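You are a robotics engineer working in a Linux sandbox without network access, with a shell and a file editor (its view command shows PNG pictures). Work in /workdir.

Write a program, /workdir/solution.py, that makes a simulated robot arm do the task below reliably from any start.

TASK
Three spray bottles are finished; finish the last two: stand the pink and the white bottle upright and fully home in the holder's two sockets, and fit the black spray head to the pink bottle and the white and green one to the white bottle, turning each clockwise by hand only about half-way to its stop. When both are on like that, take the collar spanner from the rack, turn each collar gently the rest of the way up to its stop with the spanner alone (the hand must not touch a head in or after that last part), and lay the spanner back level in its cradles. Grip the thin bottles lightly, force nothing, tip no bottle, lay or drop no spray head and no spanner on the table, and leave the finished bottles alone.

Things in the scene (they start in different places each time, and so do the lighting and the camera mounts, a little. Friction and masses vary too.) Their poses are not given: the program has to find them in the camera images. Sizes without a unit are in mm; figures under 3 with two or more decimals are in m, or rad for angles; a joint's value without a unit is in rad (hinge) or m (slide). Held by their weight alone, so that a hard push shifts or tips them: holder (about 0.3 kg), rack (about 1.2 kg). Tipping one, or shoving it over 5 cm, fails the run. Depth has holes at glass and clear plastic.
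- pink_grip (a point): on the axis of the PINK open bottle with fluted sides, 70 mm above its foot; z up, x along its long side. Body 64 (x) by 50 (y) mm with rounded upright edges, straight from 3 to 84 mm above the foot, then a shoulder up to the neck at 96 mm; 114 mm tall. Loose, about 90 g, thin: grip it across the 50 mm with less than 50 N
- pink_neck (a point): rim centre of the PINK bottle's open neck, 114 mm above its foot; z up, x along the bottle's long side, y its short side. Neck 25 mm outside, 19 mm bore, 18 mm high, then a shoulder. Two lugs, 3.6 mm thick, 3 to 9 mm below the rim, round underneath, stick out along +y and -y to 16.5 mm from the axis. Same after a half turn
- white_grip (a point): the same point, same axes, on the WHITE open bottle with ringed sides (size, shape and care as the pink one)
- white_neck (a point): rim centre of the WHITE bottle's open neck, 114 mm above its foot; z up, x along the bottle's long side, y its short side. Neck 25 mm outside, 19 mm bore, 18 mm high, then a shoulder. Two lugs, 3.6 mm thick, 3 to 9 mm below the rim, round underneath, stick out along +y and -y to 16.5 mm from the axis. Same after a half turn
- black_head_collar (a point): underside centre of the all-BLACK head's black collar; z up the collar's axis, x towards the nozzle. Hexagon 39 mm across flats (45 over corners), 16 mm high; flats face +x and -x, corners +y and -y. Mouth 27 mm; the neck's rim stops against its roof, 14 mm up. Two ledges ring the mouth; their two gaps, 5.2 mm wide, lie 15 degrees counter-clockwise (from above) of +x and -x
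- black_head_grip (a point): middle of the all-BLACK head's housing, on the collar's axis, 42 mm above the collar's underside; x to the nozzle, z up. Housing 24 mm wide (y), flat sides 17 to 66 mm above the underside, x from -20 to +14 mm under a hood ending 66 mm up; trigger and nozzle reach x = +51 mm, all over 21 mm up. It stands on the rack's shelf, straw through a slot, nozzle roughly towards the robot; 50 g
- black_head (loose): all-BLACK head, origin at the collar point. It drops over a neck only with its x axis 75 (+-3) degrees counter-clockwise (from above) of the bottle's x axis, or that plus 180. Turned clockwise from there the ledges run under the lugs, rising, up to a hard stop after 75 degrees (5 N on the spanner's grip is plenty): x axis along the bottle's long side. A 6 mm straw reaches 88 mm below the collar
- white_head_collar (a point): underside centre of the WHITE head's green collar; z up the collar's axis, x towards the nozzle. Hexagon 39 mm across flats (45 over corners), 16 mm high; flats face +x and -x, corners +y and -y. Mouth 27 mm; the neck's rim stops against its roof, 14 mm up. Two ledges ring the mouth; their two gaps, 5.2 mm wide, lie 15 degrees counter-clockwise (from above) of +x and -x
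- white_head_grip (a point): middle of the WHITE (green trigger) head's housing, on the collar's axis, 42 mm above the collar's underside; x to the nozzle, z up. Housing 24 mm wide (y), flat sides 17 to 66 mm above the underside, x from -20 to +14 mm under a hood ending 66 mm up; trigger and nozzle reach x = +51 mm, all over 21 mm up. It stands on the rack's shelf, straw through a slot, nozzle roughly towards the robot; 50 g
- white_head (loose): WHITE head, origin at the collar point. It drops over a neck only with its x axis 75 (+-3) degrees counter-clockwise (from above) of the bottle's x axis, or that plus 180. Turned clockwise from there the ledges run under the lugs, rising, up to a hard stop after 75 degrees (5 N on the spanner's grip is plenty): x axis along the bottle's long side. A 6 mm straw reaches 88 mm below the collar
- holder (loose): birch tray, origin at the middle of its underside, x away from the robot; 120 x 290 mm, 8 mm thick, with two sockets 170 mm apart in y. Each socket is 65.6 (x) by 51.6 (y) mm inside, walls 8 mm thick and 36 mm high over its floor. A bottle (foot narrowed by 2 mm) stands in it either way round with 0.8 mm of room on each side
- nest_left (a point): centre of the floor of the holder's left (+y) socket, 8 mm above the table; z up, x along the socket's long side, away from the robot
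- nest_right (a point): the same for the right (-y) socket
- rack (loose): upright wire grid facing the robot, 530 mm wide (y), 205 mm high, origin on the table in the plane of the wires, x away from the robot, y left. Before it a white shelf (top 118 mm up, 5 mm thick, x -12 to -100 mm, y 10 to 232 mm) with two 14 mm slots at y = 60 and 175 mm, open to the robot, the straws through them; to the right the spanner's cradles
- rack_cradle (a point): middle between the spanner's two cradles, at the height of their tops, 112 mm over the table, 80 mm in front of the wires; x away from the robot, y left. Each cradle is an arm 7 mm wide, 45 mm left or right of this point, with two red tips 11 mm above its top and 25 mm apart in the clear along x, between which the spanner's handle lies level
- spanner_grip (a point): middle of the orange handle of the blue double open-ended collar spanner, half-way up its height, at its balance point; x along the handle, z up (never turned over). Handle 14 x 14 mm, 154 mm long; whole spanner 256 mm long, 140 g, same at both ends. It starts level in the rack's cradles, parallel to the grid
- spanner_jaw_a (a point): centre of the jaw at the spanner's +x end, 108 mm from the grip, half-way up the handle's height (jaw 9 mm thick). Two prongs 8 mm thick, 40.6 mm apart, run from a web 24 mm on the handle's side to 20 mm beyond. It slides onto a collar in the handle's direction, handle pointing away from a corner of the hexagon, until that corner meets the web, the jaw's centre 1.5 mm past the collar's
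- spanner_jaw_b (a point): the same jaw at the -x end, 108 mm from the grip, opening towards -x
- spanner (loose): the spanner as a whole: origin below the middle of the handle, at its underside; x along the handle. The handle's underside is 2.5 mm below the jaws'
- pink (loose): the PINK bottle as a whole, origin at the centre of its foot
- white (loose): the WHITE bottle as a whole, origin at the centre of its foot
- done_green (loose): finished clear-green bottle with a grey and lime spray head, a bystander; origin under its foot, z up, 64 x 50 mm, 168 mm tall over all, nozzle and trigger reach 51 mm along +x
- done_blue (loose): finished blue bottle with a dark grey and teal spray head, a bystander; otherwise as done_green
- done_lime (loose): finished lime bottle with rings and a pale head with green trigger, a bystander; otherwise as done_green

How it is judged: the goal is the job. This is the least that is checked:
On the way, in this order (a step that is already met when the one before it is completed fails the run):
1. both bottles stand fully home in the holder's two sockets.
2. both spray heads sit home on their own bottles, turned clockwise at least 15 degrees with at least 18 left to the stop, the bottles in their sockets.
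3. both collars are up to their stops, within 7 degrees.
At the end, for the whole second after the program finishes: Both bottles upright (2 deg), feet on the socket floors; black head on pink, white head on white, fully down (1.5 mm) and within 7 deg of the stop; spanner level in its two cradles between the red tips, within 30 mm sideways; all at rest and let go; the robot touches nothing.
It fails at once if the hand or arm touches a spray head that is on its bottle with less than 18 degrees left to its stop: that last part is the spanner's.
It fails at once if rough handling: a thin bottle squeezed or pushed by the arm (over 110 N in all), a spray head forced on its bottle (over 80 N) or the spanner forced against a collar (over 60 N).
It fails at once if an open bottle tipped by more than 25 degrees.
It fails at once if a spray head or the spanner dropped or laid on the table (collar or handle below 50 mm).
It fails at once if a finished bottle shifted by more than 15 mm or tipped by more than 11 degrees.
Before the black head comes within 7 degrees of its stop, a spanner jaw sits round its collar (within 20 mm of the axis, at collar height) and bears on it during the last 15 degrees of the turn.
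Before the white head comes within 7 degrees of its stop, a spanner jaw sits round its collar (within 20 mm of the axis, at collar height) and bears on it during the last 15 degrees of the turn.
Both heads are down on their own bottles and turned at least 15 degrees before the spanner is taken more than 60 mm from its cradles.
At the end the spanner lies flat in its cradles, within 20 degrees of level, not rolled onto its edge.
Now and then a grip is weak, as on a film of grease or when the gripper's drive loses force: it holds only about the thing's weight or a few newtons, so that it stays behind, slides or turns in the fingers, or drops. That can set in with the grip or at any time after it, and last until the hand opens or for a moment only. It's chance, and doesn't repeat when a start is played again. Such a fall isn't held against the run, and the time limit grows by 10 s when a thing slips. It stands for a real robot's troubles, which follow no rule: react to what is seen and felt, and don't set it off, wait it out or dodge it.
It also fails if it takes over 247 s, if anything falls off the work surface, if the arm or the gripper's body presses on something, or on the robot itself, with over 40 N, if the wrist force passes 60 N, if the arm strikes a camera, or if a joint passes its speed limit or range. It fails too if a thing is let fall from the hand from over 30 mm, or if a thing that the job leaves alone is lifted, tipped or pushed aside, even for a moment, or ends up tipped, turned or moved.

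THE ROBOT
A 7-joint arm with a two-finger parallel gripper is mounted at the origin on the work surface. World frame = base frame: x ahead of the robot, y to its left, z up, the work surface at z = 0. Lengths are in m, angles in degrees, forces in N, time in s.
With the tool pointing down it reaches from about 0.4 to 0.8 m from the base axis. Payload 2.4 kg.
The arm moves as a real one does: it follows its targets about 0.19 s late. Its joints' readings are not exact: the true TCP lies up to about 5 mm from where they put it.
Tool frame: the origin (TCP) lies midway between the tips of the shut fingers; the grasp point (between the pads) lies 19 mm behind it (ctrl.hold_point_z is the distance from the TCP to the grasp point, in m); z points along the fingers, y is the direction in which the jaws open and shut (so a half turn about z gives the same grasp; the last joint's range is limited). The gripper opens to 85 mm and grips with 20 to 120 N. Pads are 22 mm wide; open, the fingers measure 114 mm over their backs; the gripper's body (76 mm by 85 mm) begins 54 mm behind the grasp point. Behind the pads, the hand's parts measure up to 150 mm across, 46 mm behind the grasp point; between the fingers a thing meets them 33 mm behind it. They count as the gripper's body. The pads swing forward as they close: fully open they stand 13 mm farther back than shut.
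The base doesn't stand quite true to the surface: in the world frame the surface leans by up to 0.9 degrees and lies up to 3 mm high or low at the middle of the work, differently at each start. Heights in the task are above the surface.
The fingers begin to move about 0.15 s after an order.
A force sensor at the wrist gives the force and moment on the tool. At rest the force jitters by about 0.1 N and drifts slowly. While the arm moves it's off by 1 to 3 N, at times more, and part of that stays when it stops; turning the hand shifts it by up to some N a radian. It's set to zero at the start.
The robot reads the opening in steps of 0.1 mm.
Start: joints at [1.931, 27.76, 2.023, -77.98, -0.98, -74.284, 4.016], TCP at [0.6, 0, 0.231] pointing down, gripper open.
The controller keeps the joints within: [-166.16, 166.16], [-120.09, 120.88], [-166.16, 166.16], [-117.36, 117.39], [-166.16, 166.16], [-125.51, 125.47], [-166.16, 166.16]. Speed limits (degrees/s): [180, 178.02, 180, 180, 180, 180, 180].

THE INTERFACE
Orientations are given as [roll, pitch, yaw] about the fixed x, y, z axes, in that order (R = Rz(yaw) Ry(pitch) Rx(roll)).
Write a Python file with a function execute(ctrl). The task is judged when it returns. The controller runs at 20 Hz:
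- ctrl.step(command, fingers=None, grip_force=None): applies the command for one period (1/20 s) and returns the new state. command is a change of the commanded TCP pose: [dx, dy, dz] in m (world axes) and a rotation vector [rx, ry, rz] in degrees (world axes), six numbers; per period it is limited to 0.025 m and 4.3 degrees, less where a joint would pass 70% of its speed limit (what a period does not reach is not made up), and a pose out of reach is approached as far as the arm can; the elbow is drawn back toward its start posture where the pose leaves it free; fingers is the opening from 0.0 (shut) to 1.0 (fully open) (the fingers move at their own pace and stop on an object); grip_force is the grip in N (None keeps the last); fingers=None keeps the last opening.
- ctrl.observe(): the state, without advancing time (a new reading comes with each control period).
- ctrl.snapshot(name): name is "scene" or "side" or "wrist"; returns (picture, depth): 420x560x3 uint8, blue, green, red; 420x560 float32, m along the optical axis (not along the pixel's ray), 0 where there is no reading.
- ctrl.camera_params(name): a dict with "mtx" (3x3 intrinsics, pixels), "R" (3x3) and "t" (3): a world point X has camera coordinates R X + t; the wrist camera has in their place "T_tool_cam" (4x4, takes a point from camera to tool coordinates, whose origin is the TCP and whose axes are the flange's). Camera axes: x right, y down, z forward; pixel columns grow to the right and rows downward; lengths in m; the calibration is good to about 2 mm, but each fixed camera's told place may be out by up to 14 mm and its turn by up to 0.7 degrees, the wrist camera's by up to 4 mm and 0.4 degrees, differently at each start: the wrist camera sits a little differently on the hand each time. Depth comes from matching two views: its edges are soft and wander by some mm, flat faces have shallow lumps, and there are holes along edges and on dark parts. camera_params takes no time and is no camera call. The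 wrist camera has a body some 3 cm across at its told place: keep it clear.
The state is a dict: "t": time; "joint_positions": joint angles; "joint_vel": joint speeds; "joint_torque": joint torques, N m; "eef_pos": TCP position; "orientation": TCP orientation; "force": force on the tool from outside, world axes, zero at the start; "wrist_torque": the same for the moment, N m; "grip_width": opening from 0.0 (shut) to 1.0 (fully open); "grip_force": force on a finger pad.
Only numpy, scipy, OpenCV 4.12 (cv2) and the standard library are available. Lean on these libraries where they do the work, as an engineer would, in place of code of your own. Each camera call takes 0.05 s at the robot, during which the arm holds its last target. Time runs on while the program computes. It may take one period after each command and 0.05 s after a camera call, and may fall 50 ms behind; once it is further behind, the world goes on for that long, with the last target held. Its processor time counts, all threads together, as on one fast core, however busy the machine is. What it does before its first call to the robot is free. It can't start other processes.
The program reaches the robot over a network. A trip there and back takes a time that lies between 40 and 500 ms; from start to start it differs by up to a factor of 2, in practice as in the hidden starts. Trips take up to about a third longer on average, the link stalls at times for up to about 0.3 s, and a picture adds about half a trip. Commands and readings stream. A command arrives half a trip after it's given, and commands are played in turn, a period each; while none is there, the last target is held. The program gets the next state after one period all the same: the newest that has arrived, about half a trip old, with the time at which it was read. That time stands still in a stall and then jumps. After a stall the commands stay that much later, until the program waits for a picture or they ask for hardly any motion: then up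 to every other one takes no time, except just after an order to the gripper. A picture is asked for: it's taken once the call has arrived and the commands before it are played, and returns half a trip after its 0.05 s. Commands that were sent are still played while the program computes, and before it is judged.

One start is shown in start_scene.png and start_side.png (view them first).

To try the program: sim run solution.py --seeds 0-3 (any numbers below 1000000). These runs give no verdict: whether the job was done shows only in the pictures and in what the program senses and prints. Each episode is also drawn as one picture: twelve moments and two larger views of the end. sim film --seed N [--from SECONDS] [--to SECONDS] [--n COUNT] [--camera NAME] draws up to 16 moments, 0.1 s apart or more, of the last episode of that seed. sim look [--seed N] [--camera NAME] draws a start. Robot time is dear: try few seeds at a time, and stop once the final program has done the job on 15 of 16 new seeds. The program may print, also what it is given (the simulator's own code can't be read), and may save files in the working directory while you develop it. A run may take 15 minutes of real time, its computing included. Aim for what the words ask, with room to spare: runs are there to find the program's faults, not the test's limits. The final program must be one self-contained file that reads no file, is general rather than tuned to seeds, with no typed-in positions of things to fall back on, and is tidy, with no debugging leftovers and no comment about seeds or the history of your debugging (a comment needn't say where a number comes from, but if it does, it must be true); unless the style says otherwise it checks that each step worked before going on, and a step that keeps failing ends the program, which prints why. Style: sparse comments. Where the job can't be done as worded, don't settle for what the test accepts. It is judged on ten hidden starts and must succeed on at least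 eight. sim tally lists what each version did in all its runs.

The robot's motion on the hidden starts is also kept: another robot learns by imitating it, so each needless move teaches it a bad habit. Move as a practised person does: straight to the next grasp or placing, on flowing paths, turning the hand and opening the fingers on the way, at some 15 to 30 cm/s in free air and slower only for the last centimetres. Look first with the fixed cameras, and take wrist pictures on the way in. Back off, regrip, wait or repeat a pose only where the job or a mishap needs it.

View /workdir/start_scene.png

View /workdir/start_side.png

```bash
cd /workdir; ls -la; sim --help; sim run --help; sim look --help; sim film --help; nproc; free -g; python3 -c "import sys,numpy,scipy,cv2;print(sys.version,numpy.__version__,scipy.__version__,cv2.__version__)"; pip list 2>/dev/null
```

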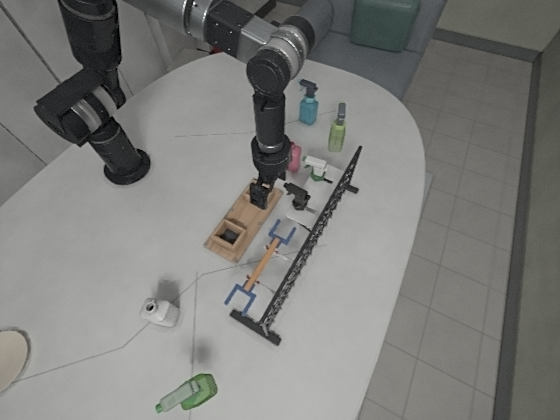

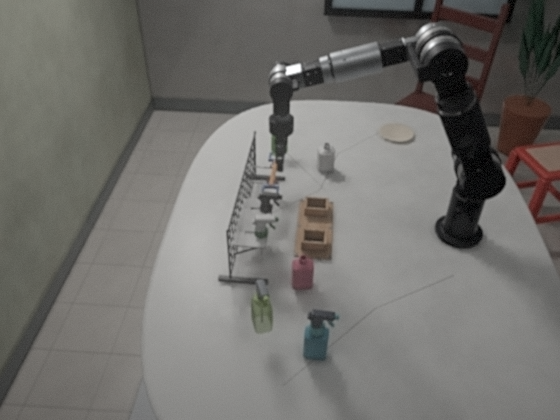

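```text
total 596
drwxr-xr-x  3 agent agent   4096 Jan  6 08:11 .
drwxr-xr-x 23 root  root    4096 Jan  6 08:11 ..
drwxr-xr-x  2 agent agent   4096 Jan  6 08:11 pics
-rw-r--r--  1 agent agent 295498 Jan  1  1970 start_scene.png
-rw-r--r--  1 agent agent 296243 Jan  1  1970 start_side.png
usage: sim [-h] {run,look,film,tally} ...

positional arguments:
  {run,look,film,tally}

options:
  -h, --help            show this help message and exit
usage: sim run [-h] [--seeds SEEDS] [--film] program

positional arguments:
  program

options:
  -h, --help     show this help message and exit
  --seeds SEEDS
  --film
usage: sim look [-h] [--seed SEED] [--camera CAMERA]

options:
  -h, --help       show this help message and exit
  --seed SEED
  --camera CAMERA
usage: sim film [-h] [--seed SEED] [--from START] [--to STOP] [--n N]
                [--camera CAMERA]

options:
  -h, --help       show this help message and exit
  --seed SEED
  --from START
  --to STOP
  --n N
  --camera CAMERA
4
               total        used        free      shared  buff/cache   available
Mem:               7           0           6           0           0           7
Swap:              0           0           0
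3.13.15 (main, Aug  5 2026, 12:25:43) [GCC 15.3.0] 2.3.5 1.16.1 4.12.0
```

```bash
cd /workdir; for s in 1 2 3; do sim look --seed $s; done; sim look --seed 1 --camera wrist;  ls pics; sim tally
```

```text
picture: /workdir/pics/look_1.png
picture: /workdir/pics/look_2.png
picture: /workdir/pics/look_3.png
picture: /workdir/pics/look_4.png
look_1.png
look_2.png
look_3.png
look_4.png
no runs yet
```

```bash
cd /workdir; python3 -c "
import cv2,numpy as np
ims=[cv2.imread(f'pics/look_{i}.png') for i in range(1,5)]
print([i.shape for i in ims])
cv2.imwrite('tmp.png',np.vstack([np.hstack(ims[:2]),np.hstack(ims[2:])]))
"
```

View /workdir/tmp.png

```text
[(420, 560, 3), (420, 560, 3), (420, 560, 3), (420, 560, 3)]
```

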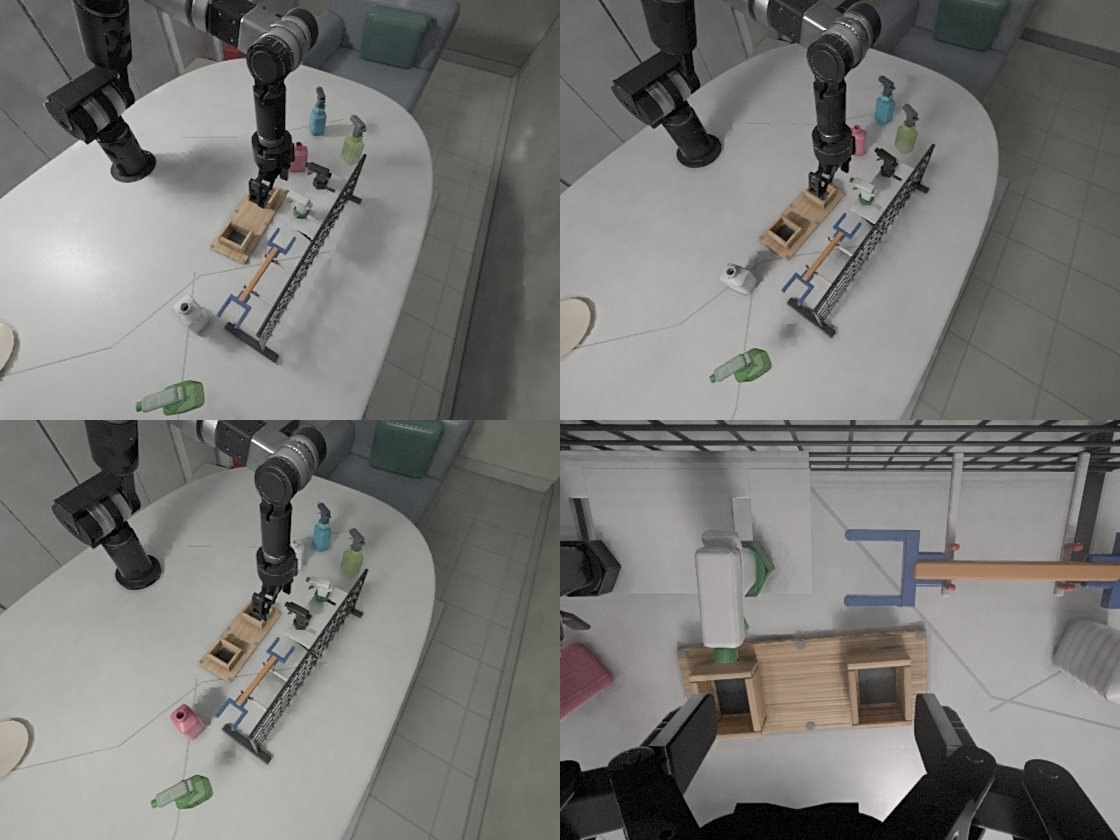

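```bash
cd /workdir; mkdir -p dev data; cat > dev/grab.py <<'E'
import numpy as np, pickle, time, os
def execute(ctrl):
    s=ctrl.observe(); print(s); print(ctrl.hold_point_z, [a for a in dir(ctrl) if not a.startswith('_')])
    out={}
    for n in ('scene','side','wrist'):
        t=time.time()
        im,d=ctrl.snapshot(n); s=ctrl.observe()
        out[n]=(im,d,ctrl.camera_params(n),s); print(n,s['t'],time.time()-t,ctrl.camera_params(n))
    k=len(os.listdir('data'))
    pickle.dump(out,open('data/g_%d.pkl'%int(out['scene'][0].sum()),'wb'))
    print('saved',int(out['scene'][0].sum()), os.getcwd())
E
sim run dev/grab.py --seeds 0-1; ls data pics
```

```text
seed 0: ran (1.8 s)
  peaks (forces smoothed over 0.04 s; joint_speed as a share of its limit): {'wrist_N': 0.01, 'joint_speed': 0.0}
  printed:
    {'t': 0.0, 'joint_positions': array([  1.93135628,  27.76060594,   2.0281121 , -77.98249618,
            -0.9744362 , -74.28601815,   4.01769543]), 'joint_vel': array([-0.07842108, -0.03758976, -0.06860649,  0.02669729,  0.03625725,
            0.11065187,  0.009648  ]), 'joint_torque': array([-3.22813430e-01, -3.91540043e+01, -1.67307515e+00,  1.66520850e+01,
           -6.44861103e-01,  7.19637386e-03,  2.14878360e-02]), 'eef_pos': array([5.99944776e-01, 9.69707118e-05, 2.31224083e-01]), 'orientation': array([-1.79994320e+02,  1.25577505e-02,  7.55083642e-03]), 'force': array([0., 0., 0.]), 'wrist_torque': array([-0.00215246, -0.00139229, -0.00323764]), 'grip_force': 0.0, 'grip_width': 0.9995316159250586}
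    0.0187 ['IKError', 'camera_params', 'hold_point_z', 'observe', 'snapshot', 'step']
    scene 0.125 1.5748953819274902 {'mtx': array([[283.69018907,   0.        , 279.98567674],
           [  0.        , 283.69018907, 205.33756434],
           [  0.        ,   0.        ,   1.        ]]), 'R': array([[ 0.85239117,  0.52289293,  0.00350399],
           [ 0.44542721, -0.72256814, -0.52866803],
           [-0.2739049 ,  0.45219273, -0.84882144]]), 't': array([-0.51643086, -0.16529056,  1.0495721 ])}
    side 0.2667 0.3824942111968994 {'mtx': array([[533.00820952,   0.        , 287.70264929],
           [  0.        , 533.00820952, 210.16277978],
           [  0.        ,   0.        ,   1.        ]]), 'R': array([[-0.99764683, -0.06509039,  0.0215418 ],
           [-0.05822952,  0.63851622, -0.76740234],
           [ 0.03619573, -0.76685088, -0.64080387]]), 't': array([0.58988458, 0.09402952, 1.78246266])}
    wrist 0.4583 0.3968088626861572 {'mtx': array([[340.46044219,   0.        , 280.46710484],
           [  0.        , 340.46044219, 207.51666952],
           [  0.        ,   0.        ,   1.        ]]), 'T_tool_cam': array([[-1.57477476e-03, -9.53584952e-01, -3.01120009e-01,
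             7.72315188e-02],
           [ 9.99998254e-01, -1.80472142e-03,  4.85464838e-04,
             8.31516398e-03],
           [-1.00636969e-03, -3.01118719e-01,  9.53586128e-01,
            -1.41800302e-01],
           [ 0.00000000e+00,  0.00000000e+00,  0.00000000e+00,
             1.00000000e+00]])}
    saved 80517214 /workdir
seed 1: ran (1.85 s)
  peaks (forces smoothed over 0.04 s; joint_speed as a share of its limit): {'wrist_N': 0.01, 'joint_speed': 0.0}
  printed:
    {'t': 0.0, 'joint_positions': array([  1.93125904,  27.7612807 ,   2.02652278, -78.02990947,
            -0.97431199, -74.28418514,   4.01608888]), 'joint_vel': array([-0.06465565, -0.00177546,  0.08661976,  0.01522752,  0.05700809,
            0.16205845,  0.03062097]), 'joint_torque': array([-8.15728277e-02, -3.87007829e+01, -1.49006797e+00,  1.43632545e+01,
           -6.08776417e-01,  4.16966015e-02,  2.10141657e-02]), 'eef_pos': array([5.99602057e-01, 6.45660073e-05, 2.30894371e-01]), 'orientation': array([-1.79997909e+02,  5.86940070e-02,  8.39886125e-03]), 'force': array([0., 0., 0.]), 'wrist_torque': array([ 0.00319493, -0.00730986,  0.0021627 ]), 'grip_force': 0.0, 'grip_width': 0.9995316159250586}
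    0.0187 ['IKError', 'camera_params', 'hold_point_z', 'observe', 'snapshot', 'step']
    scene 0.1333 1.177335262298584 {'mtx': array([[283.69018907,   0.        , 279.98567674],
           [  0.        , 283.69018907, 205.33756434],
           [  0.        ,   0.        ,   1.        ]]), 'R': array([[ 0.86241907,  0.50618759, -0.00273288],
           [ 0.41504547, -0.71020536, -0.56863486],
           [-0.28977681,  0.48926728, -0.82258552]]), 't': array([-0.53238047, -0.1469264 ,  1.02369458])}
    side 0.325 0.4756031036376953 {'mtx': array([[533.00820952,   0.        , 287.70264929],
           [  0.        , 533.00820952, 210.16277978],
           [  0.        ,   0.        ,   1.        ]]), 'R': array([[-0.99948623, -0.03202342, -0.00133079],
           [-0.01926698,  0.63348849, -0.7735122 ],
           [ 0.02561355, -0.77308915, -0.63378002]]), 't': array([0.58906498, 0.07318333, 1.80730766])}
    wrist 0.5167 0.48450660705566406 {'mtx': array([[340.46044219,   0.        , 280.46710484],
           [  0.        , 340.46044219, 207.51666952],
           [  0.        ,   0.        ,   1.        ]]), 'T_tool_cam': array([[-1.57477476e-03, -9.53584952e-01, -3.01120009e-01,
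             7.72319008e-02],
           [ 9.99998254e-01, -1.80472142e-03,  4.85464838e-04,
             8.31200402e-03],
           [-1.00636969e-03, -3.01118719e-01,  9.53586128e-01,
            -1.41801339e-01],
           [ 0.00000000e+00,  0.00000000e+00,  0.00000000e+00,
             1.00000000e+00]])}
    saved 85881203 /workdir
2 run
data:
g_80517214.pkl
g_85881203.pkl

pics:
look_1.png
look_2.png
look_3.png
look_4.png
```

```bash
cd /workdir; cat > dev/grab.py <<'E'
import numpy as np, pickle, time, os
def execute(ctrl):
    out={}
    for n in ('scene','side','wrist'):
        im,d=ctrl.snapshot(n); s=ctrl.observe()
        out[n]=(im,d,ctrl.camera_params(n),s)
    pickle.dump(out,open('data/g_%d.pkl'%int(out['scene'][0].sum()),'wb'))
    print('saved',int(out['scene'][0].sum()), s['t'])
E
time sim run dev/grab.py --seeds 2-11 > dev/o.txt; python3 - <<'E'
import re,os
t=open('dev/o.txt').read()
for s,k in re.findall(r'seed (\d+):.*?saved (\d+)',t,re.S): os.rename(f'data/g_{k}.pkl',f'data/s{s}.pkl')
os.rename('data/g_80517214.pkl','data/s0.pkl');os.rename('data/g_85881203.pkl','data/s1.pkl')
E
grep saved dev/o.txt; python3 - <<'E'
import pickle,cv2,numpy as np
for n in ('scene','side','wrist'):
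    ims=[pickle.load(open(f'data/s{i}.pkl','rb'))[n][0] for i in range(12)]
    cv2.imwrite(f'tmp_{n}.png',np.vstack([np.hstack(ims[i*3:i*3+3]) for i in range(4)]))
E
```

View /workdir/tmp_scene.png

View /workdir/tmp_side.png

View /workdir/tmp_wrist.png

```text
    saved 83230698 0.5333
    saved 88872359 0.4083
    saved 82407148 0.3417
    saved 81349691 0.6417
    saved 81068107 0.4083
    saved 79781631 0.4083
    saved 86146344 0.3917
    saved 92850994 0.475
    saved 86974531 0.4833
    saved 89890393 0.3417

real	0m12.568s
user	0m0.029s
sys	0m0.007s
```

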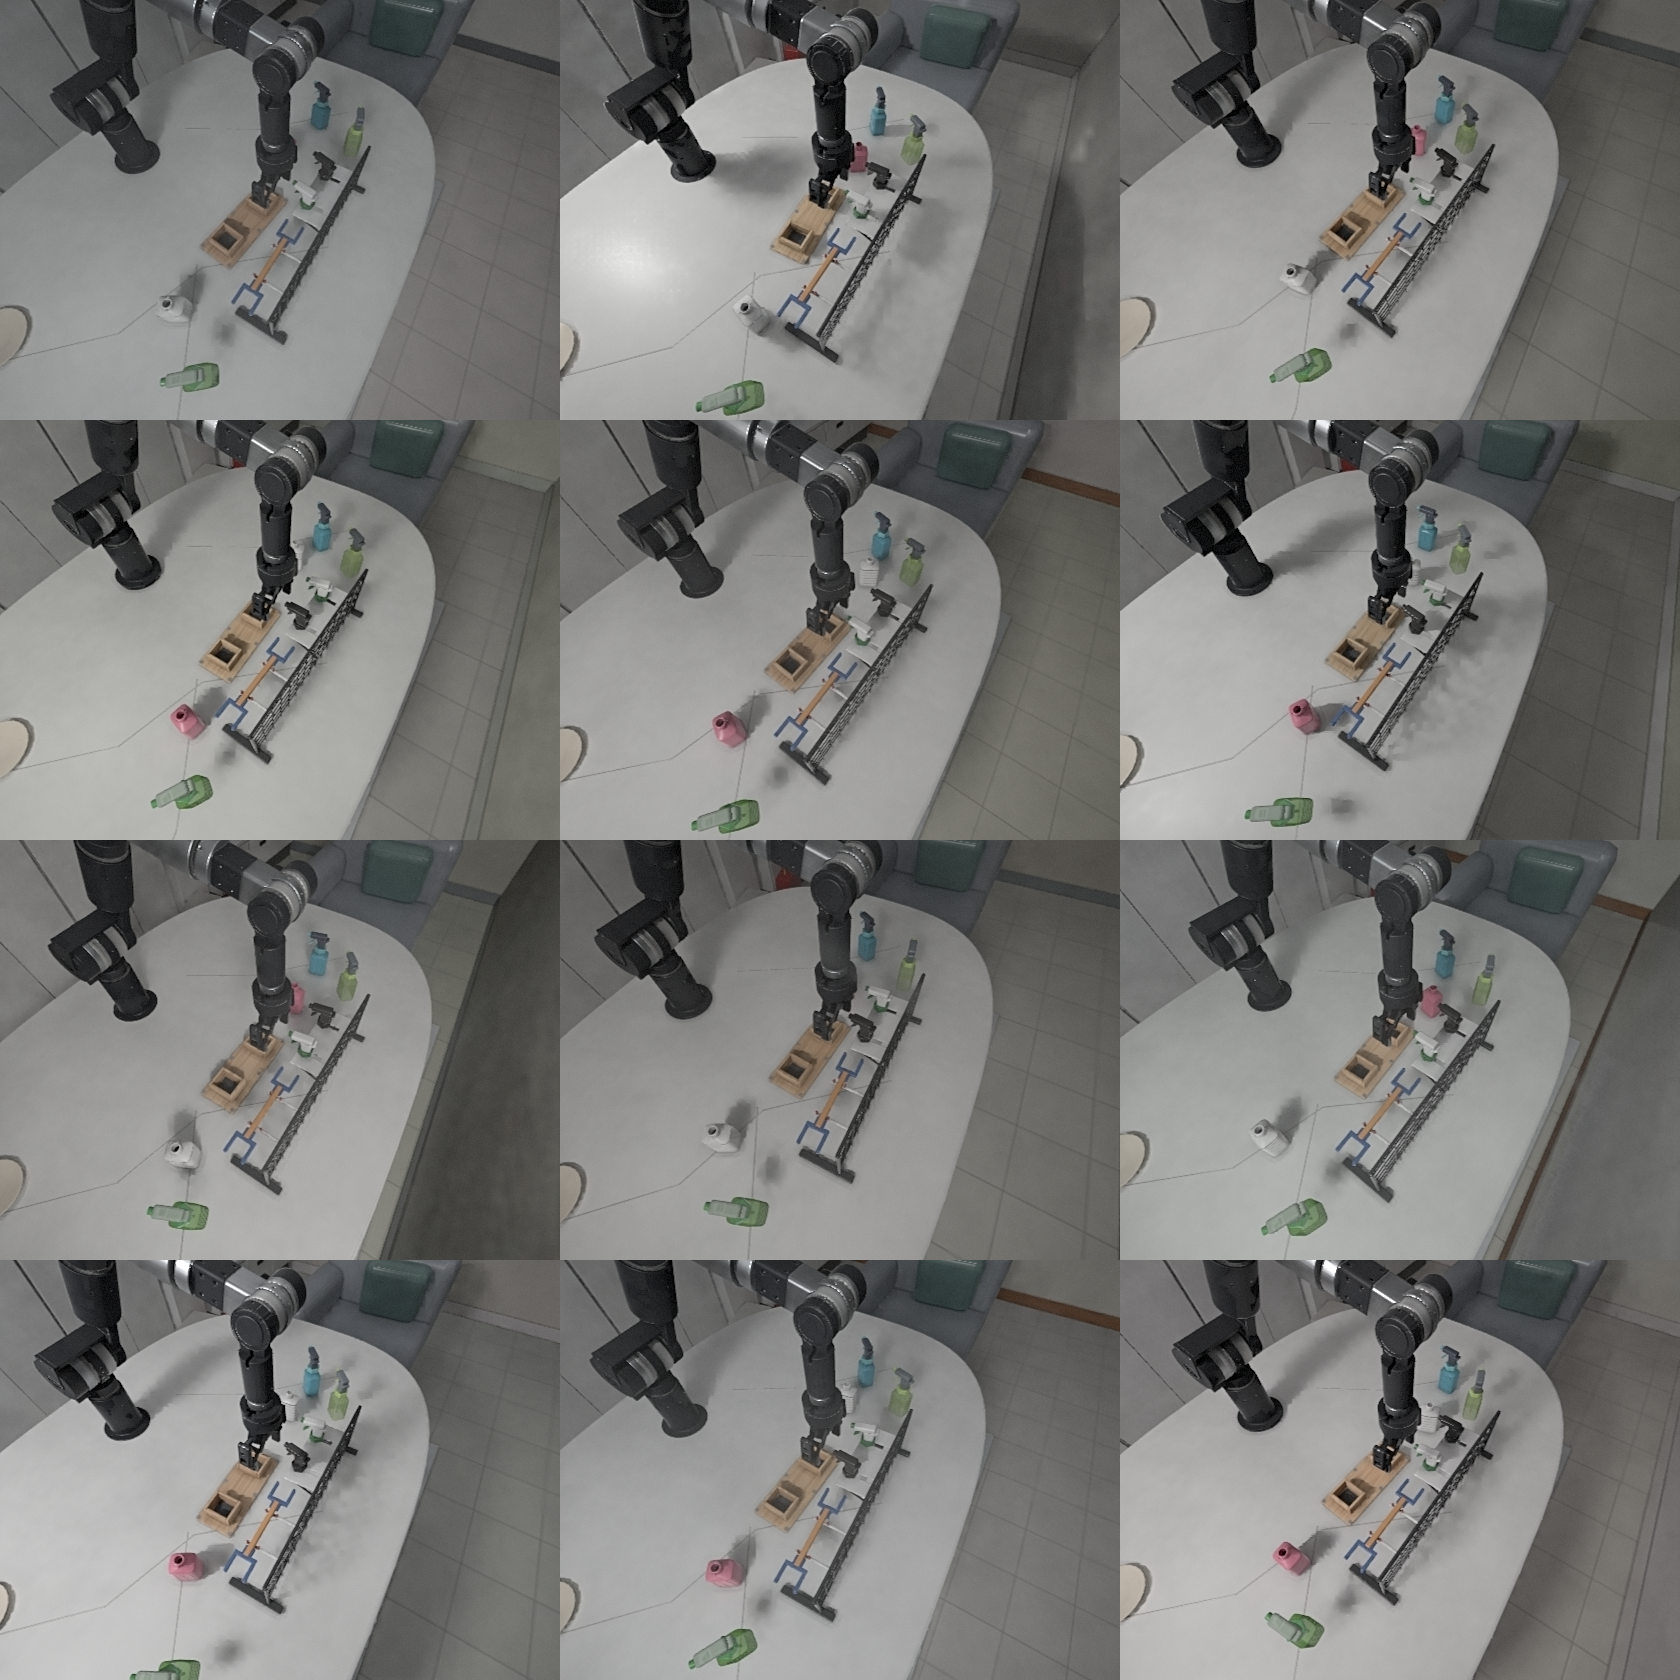

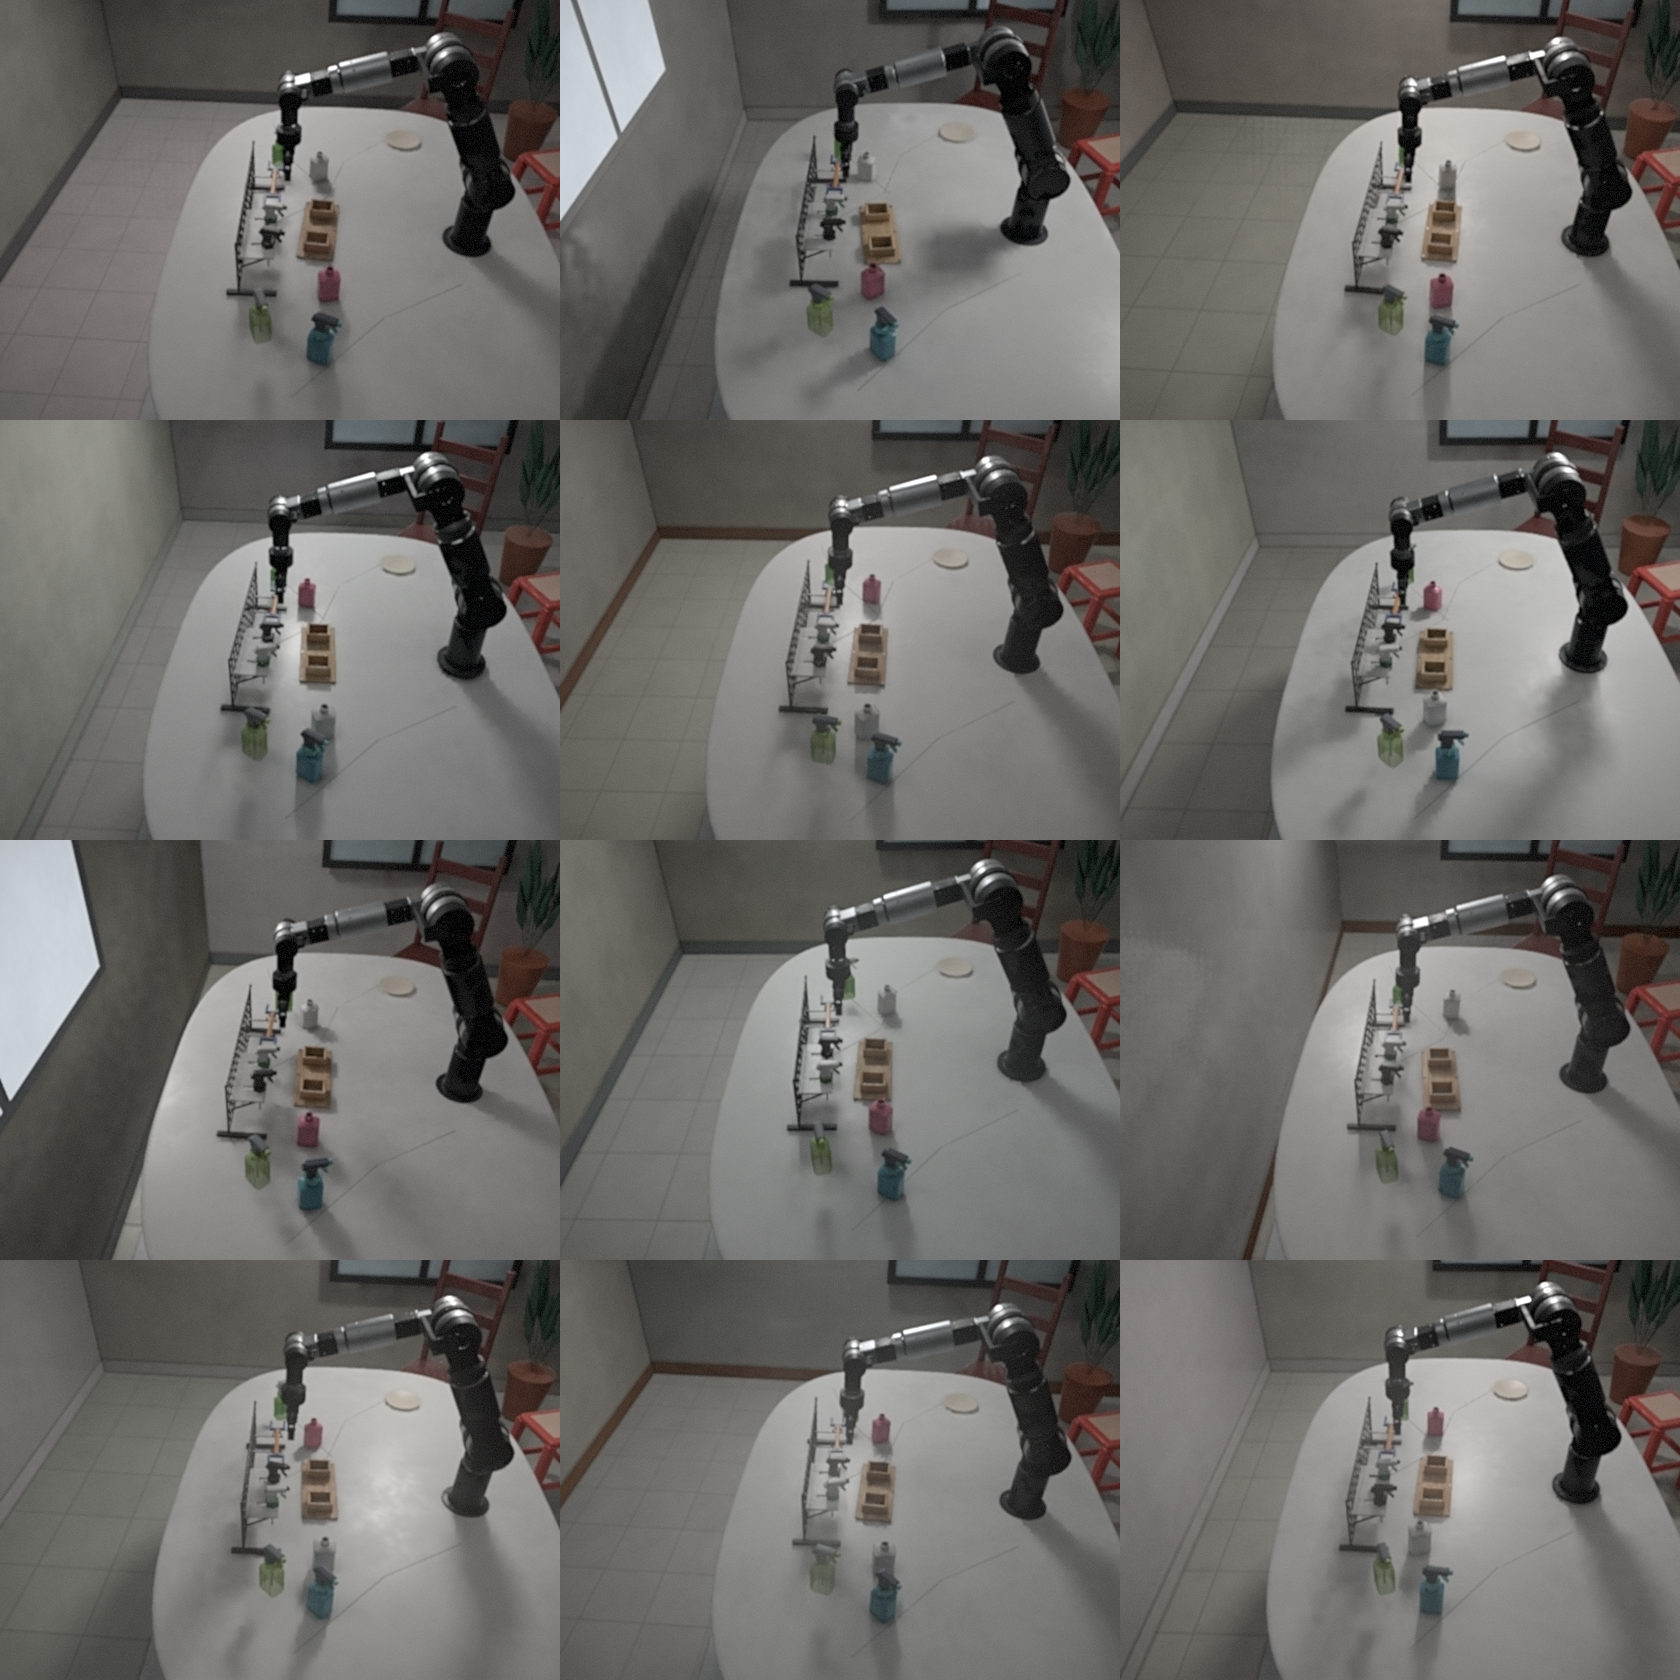

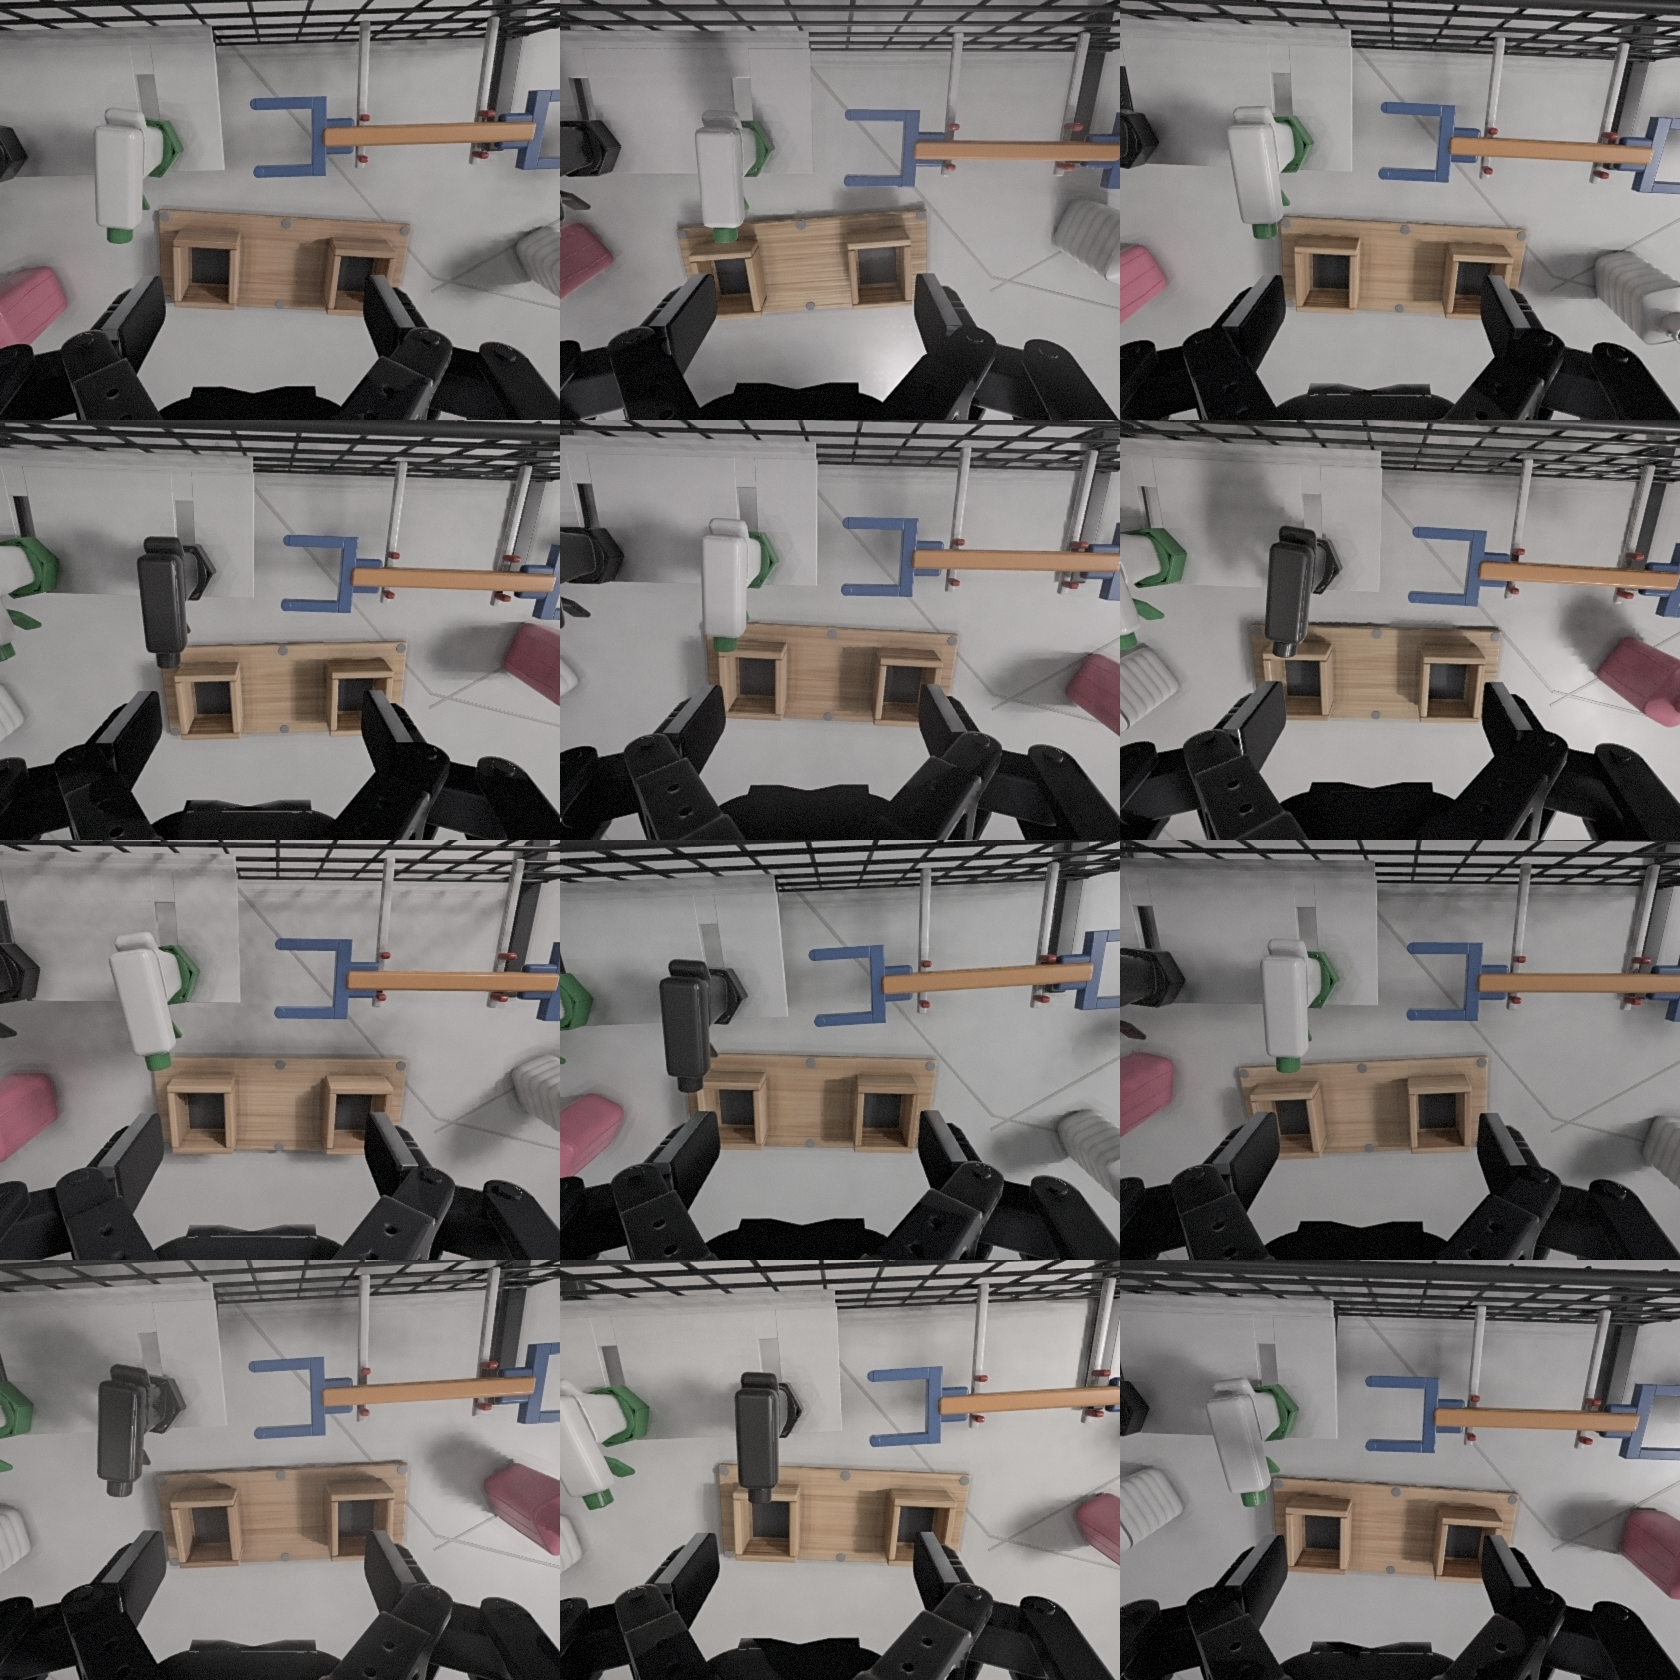

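```bash
cd /workdir; cat > dev/u.py <<'E'
import pickle,cv2,numpy as np
from scipy.spatial.transform import Rotation as Rot
def pose(p,s):
    if 'R' in p:
        R=p['R'].T; return R,-R@p['t']
    Rt=Rot.from_euler('xyz',s['orientation'],degrees=True).as_matrix()
    T=p['T_tool_cam']; return Rt@T[:3,:3], Rt@T[:3,3]+s['eef_pos']
def camcloud(d,K):
    v,u=np.mgrid[:420,:560]
    return np.dstack([(u-K[0,2])/K[0,0]*d,(v-K[1,2])/K[1,1]*d,d])
def cloud(e):
    im,d,p,s=e; R,t=pose(p,s)
    return camcloud(d,p['mtx'])@R.T+t
def cm(z,lo,hi,ok=None):
    c=cv2.applyColorMap(np.clip((z-lo)/(hi-lo)*255,0,255).astype(np.uint8),cv2.COLORMAP_TURBO)
    if ok is not None: c[~ok]=0
    return c
def load(n): return pickle.load(open(f'/workdir/data/{n}.pkl','rb'))
E
python3 - <<'E'
import sys;sys.path.insert(0,'dev')
from u import *
D=load('s3')
rows=[]
for n in ('scene','side','wrist'):
    P=cloud(D[n]); ok=D[n][1]>0
    rows.append(np.hstack([D[n][0],cm(P[...,2],-0.02,0.2,ok),cm(P[...,2],-0.015,0.015,ok)]))
    print(n,pose(D[n][2],D[n][3])[1])
cv2.imwrite('tmp.png',np.vstack(rows))
E
```

View /workdir/tmp.png

```text
scene [ 0.80797724 -0.32168903  0.78487848]
side [0.49073512 1.38159533 1.19466402]
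wrist [ 0.67699061 -0.00822334  0.37262912]
```

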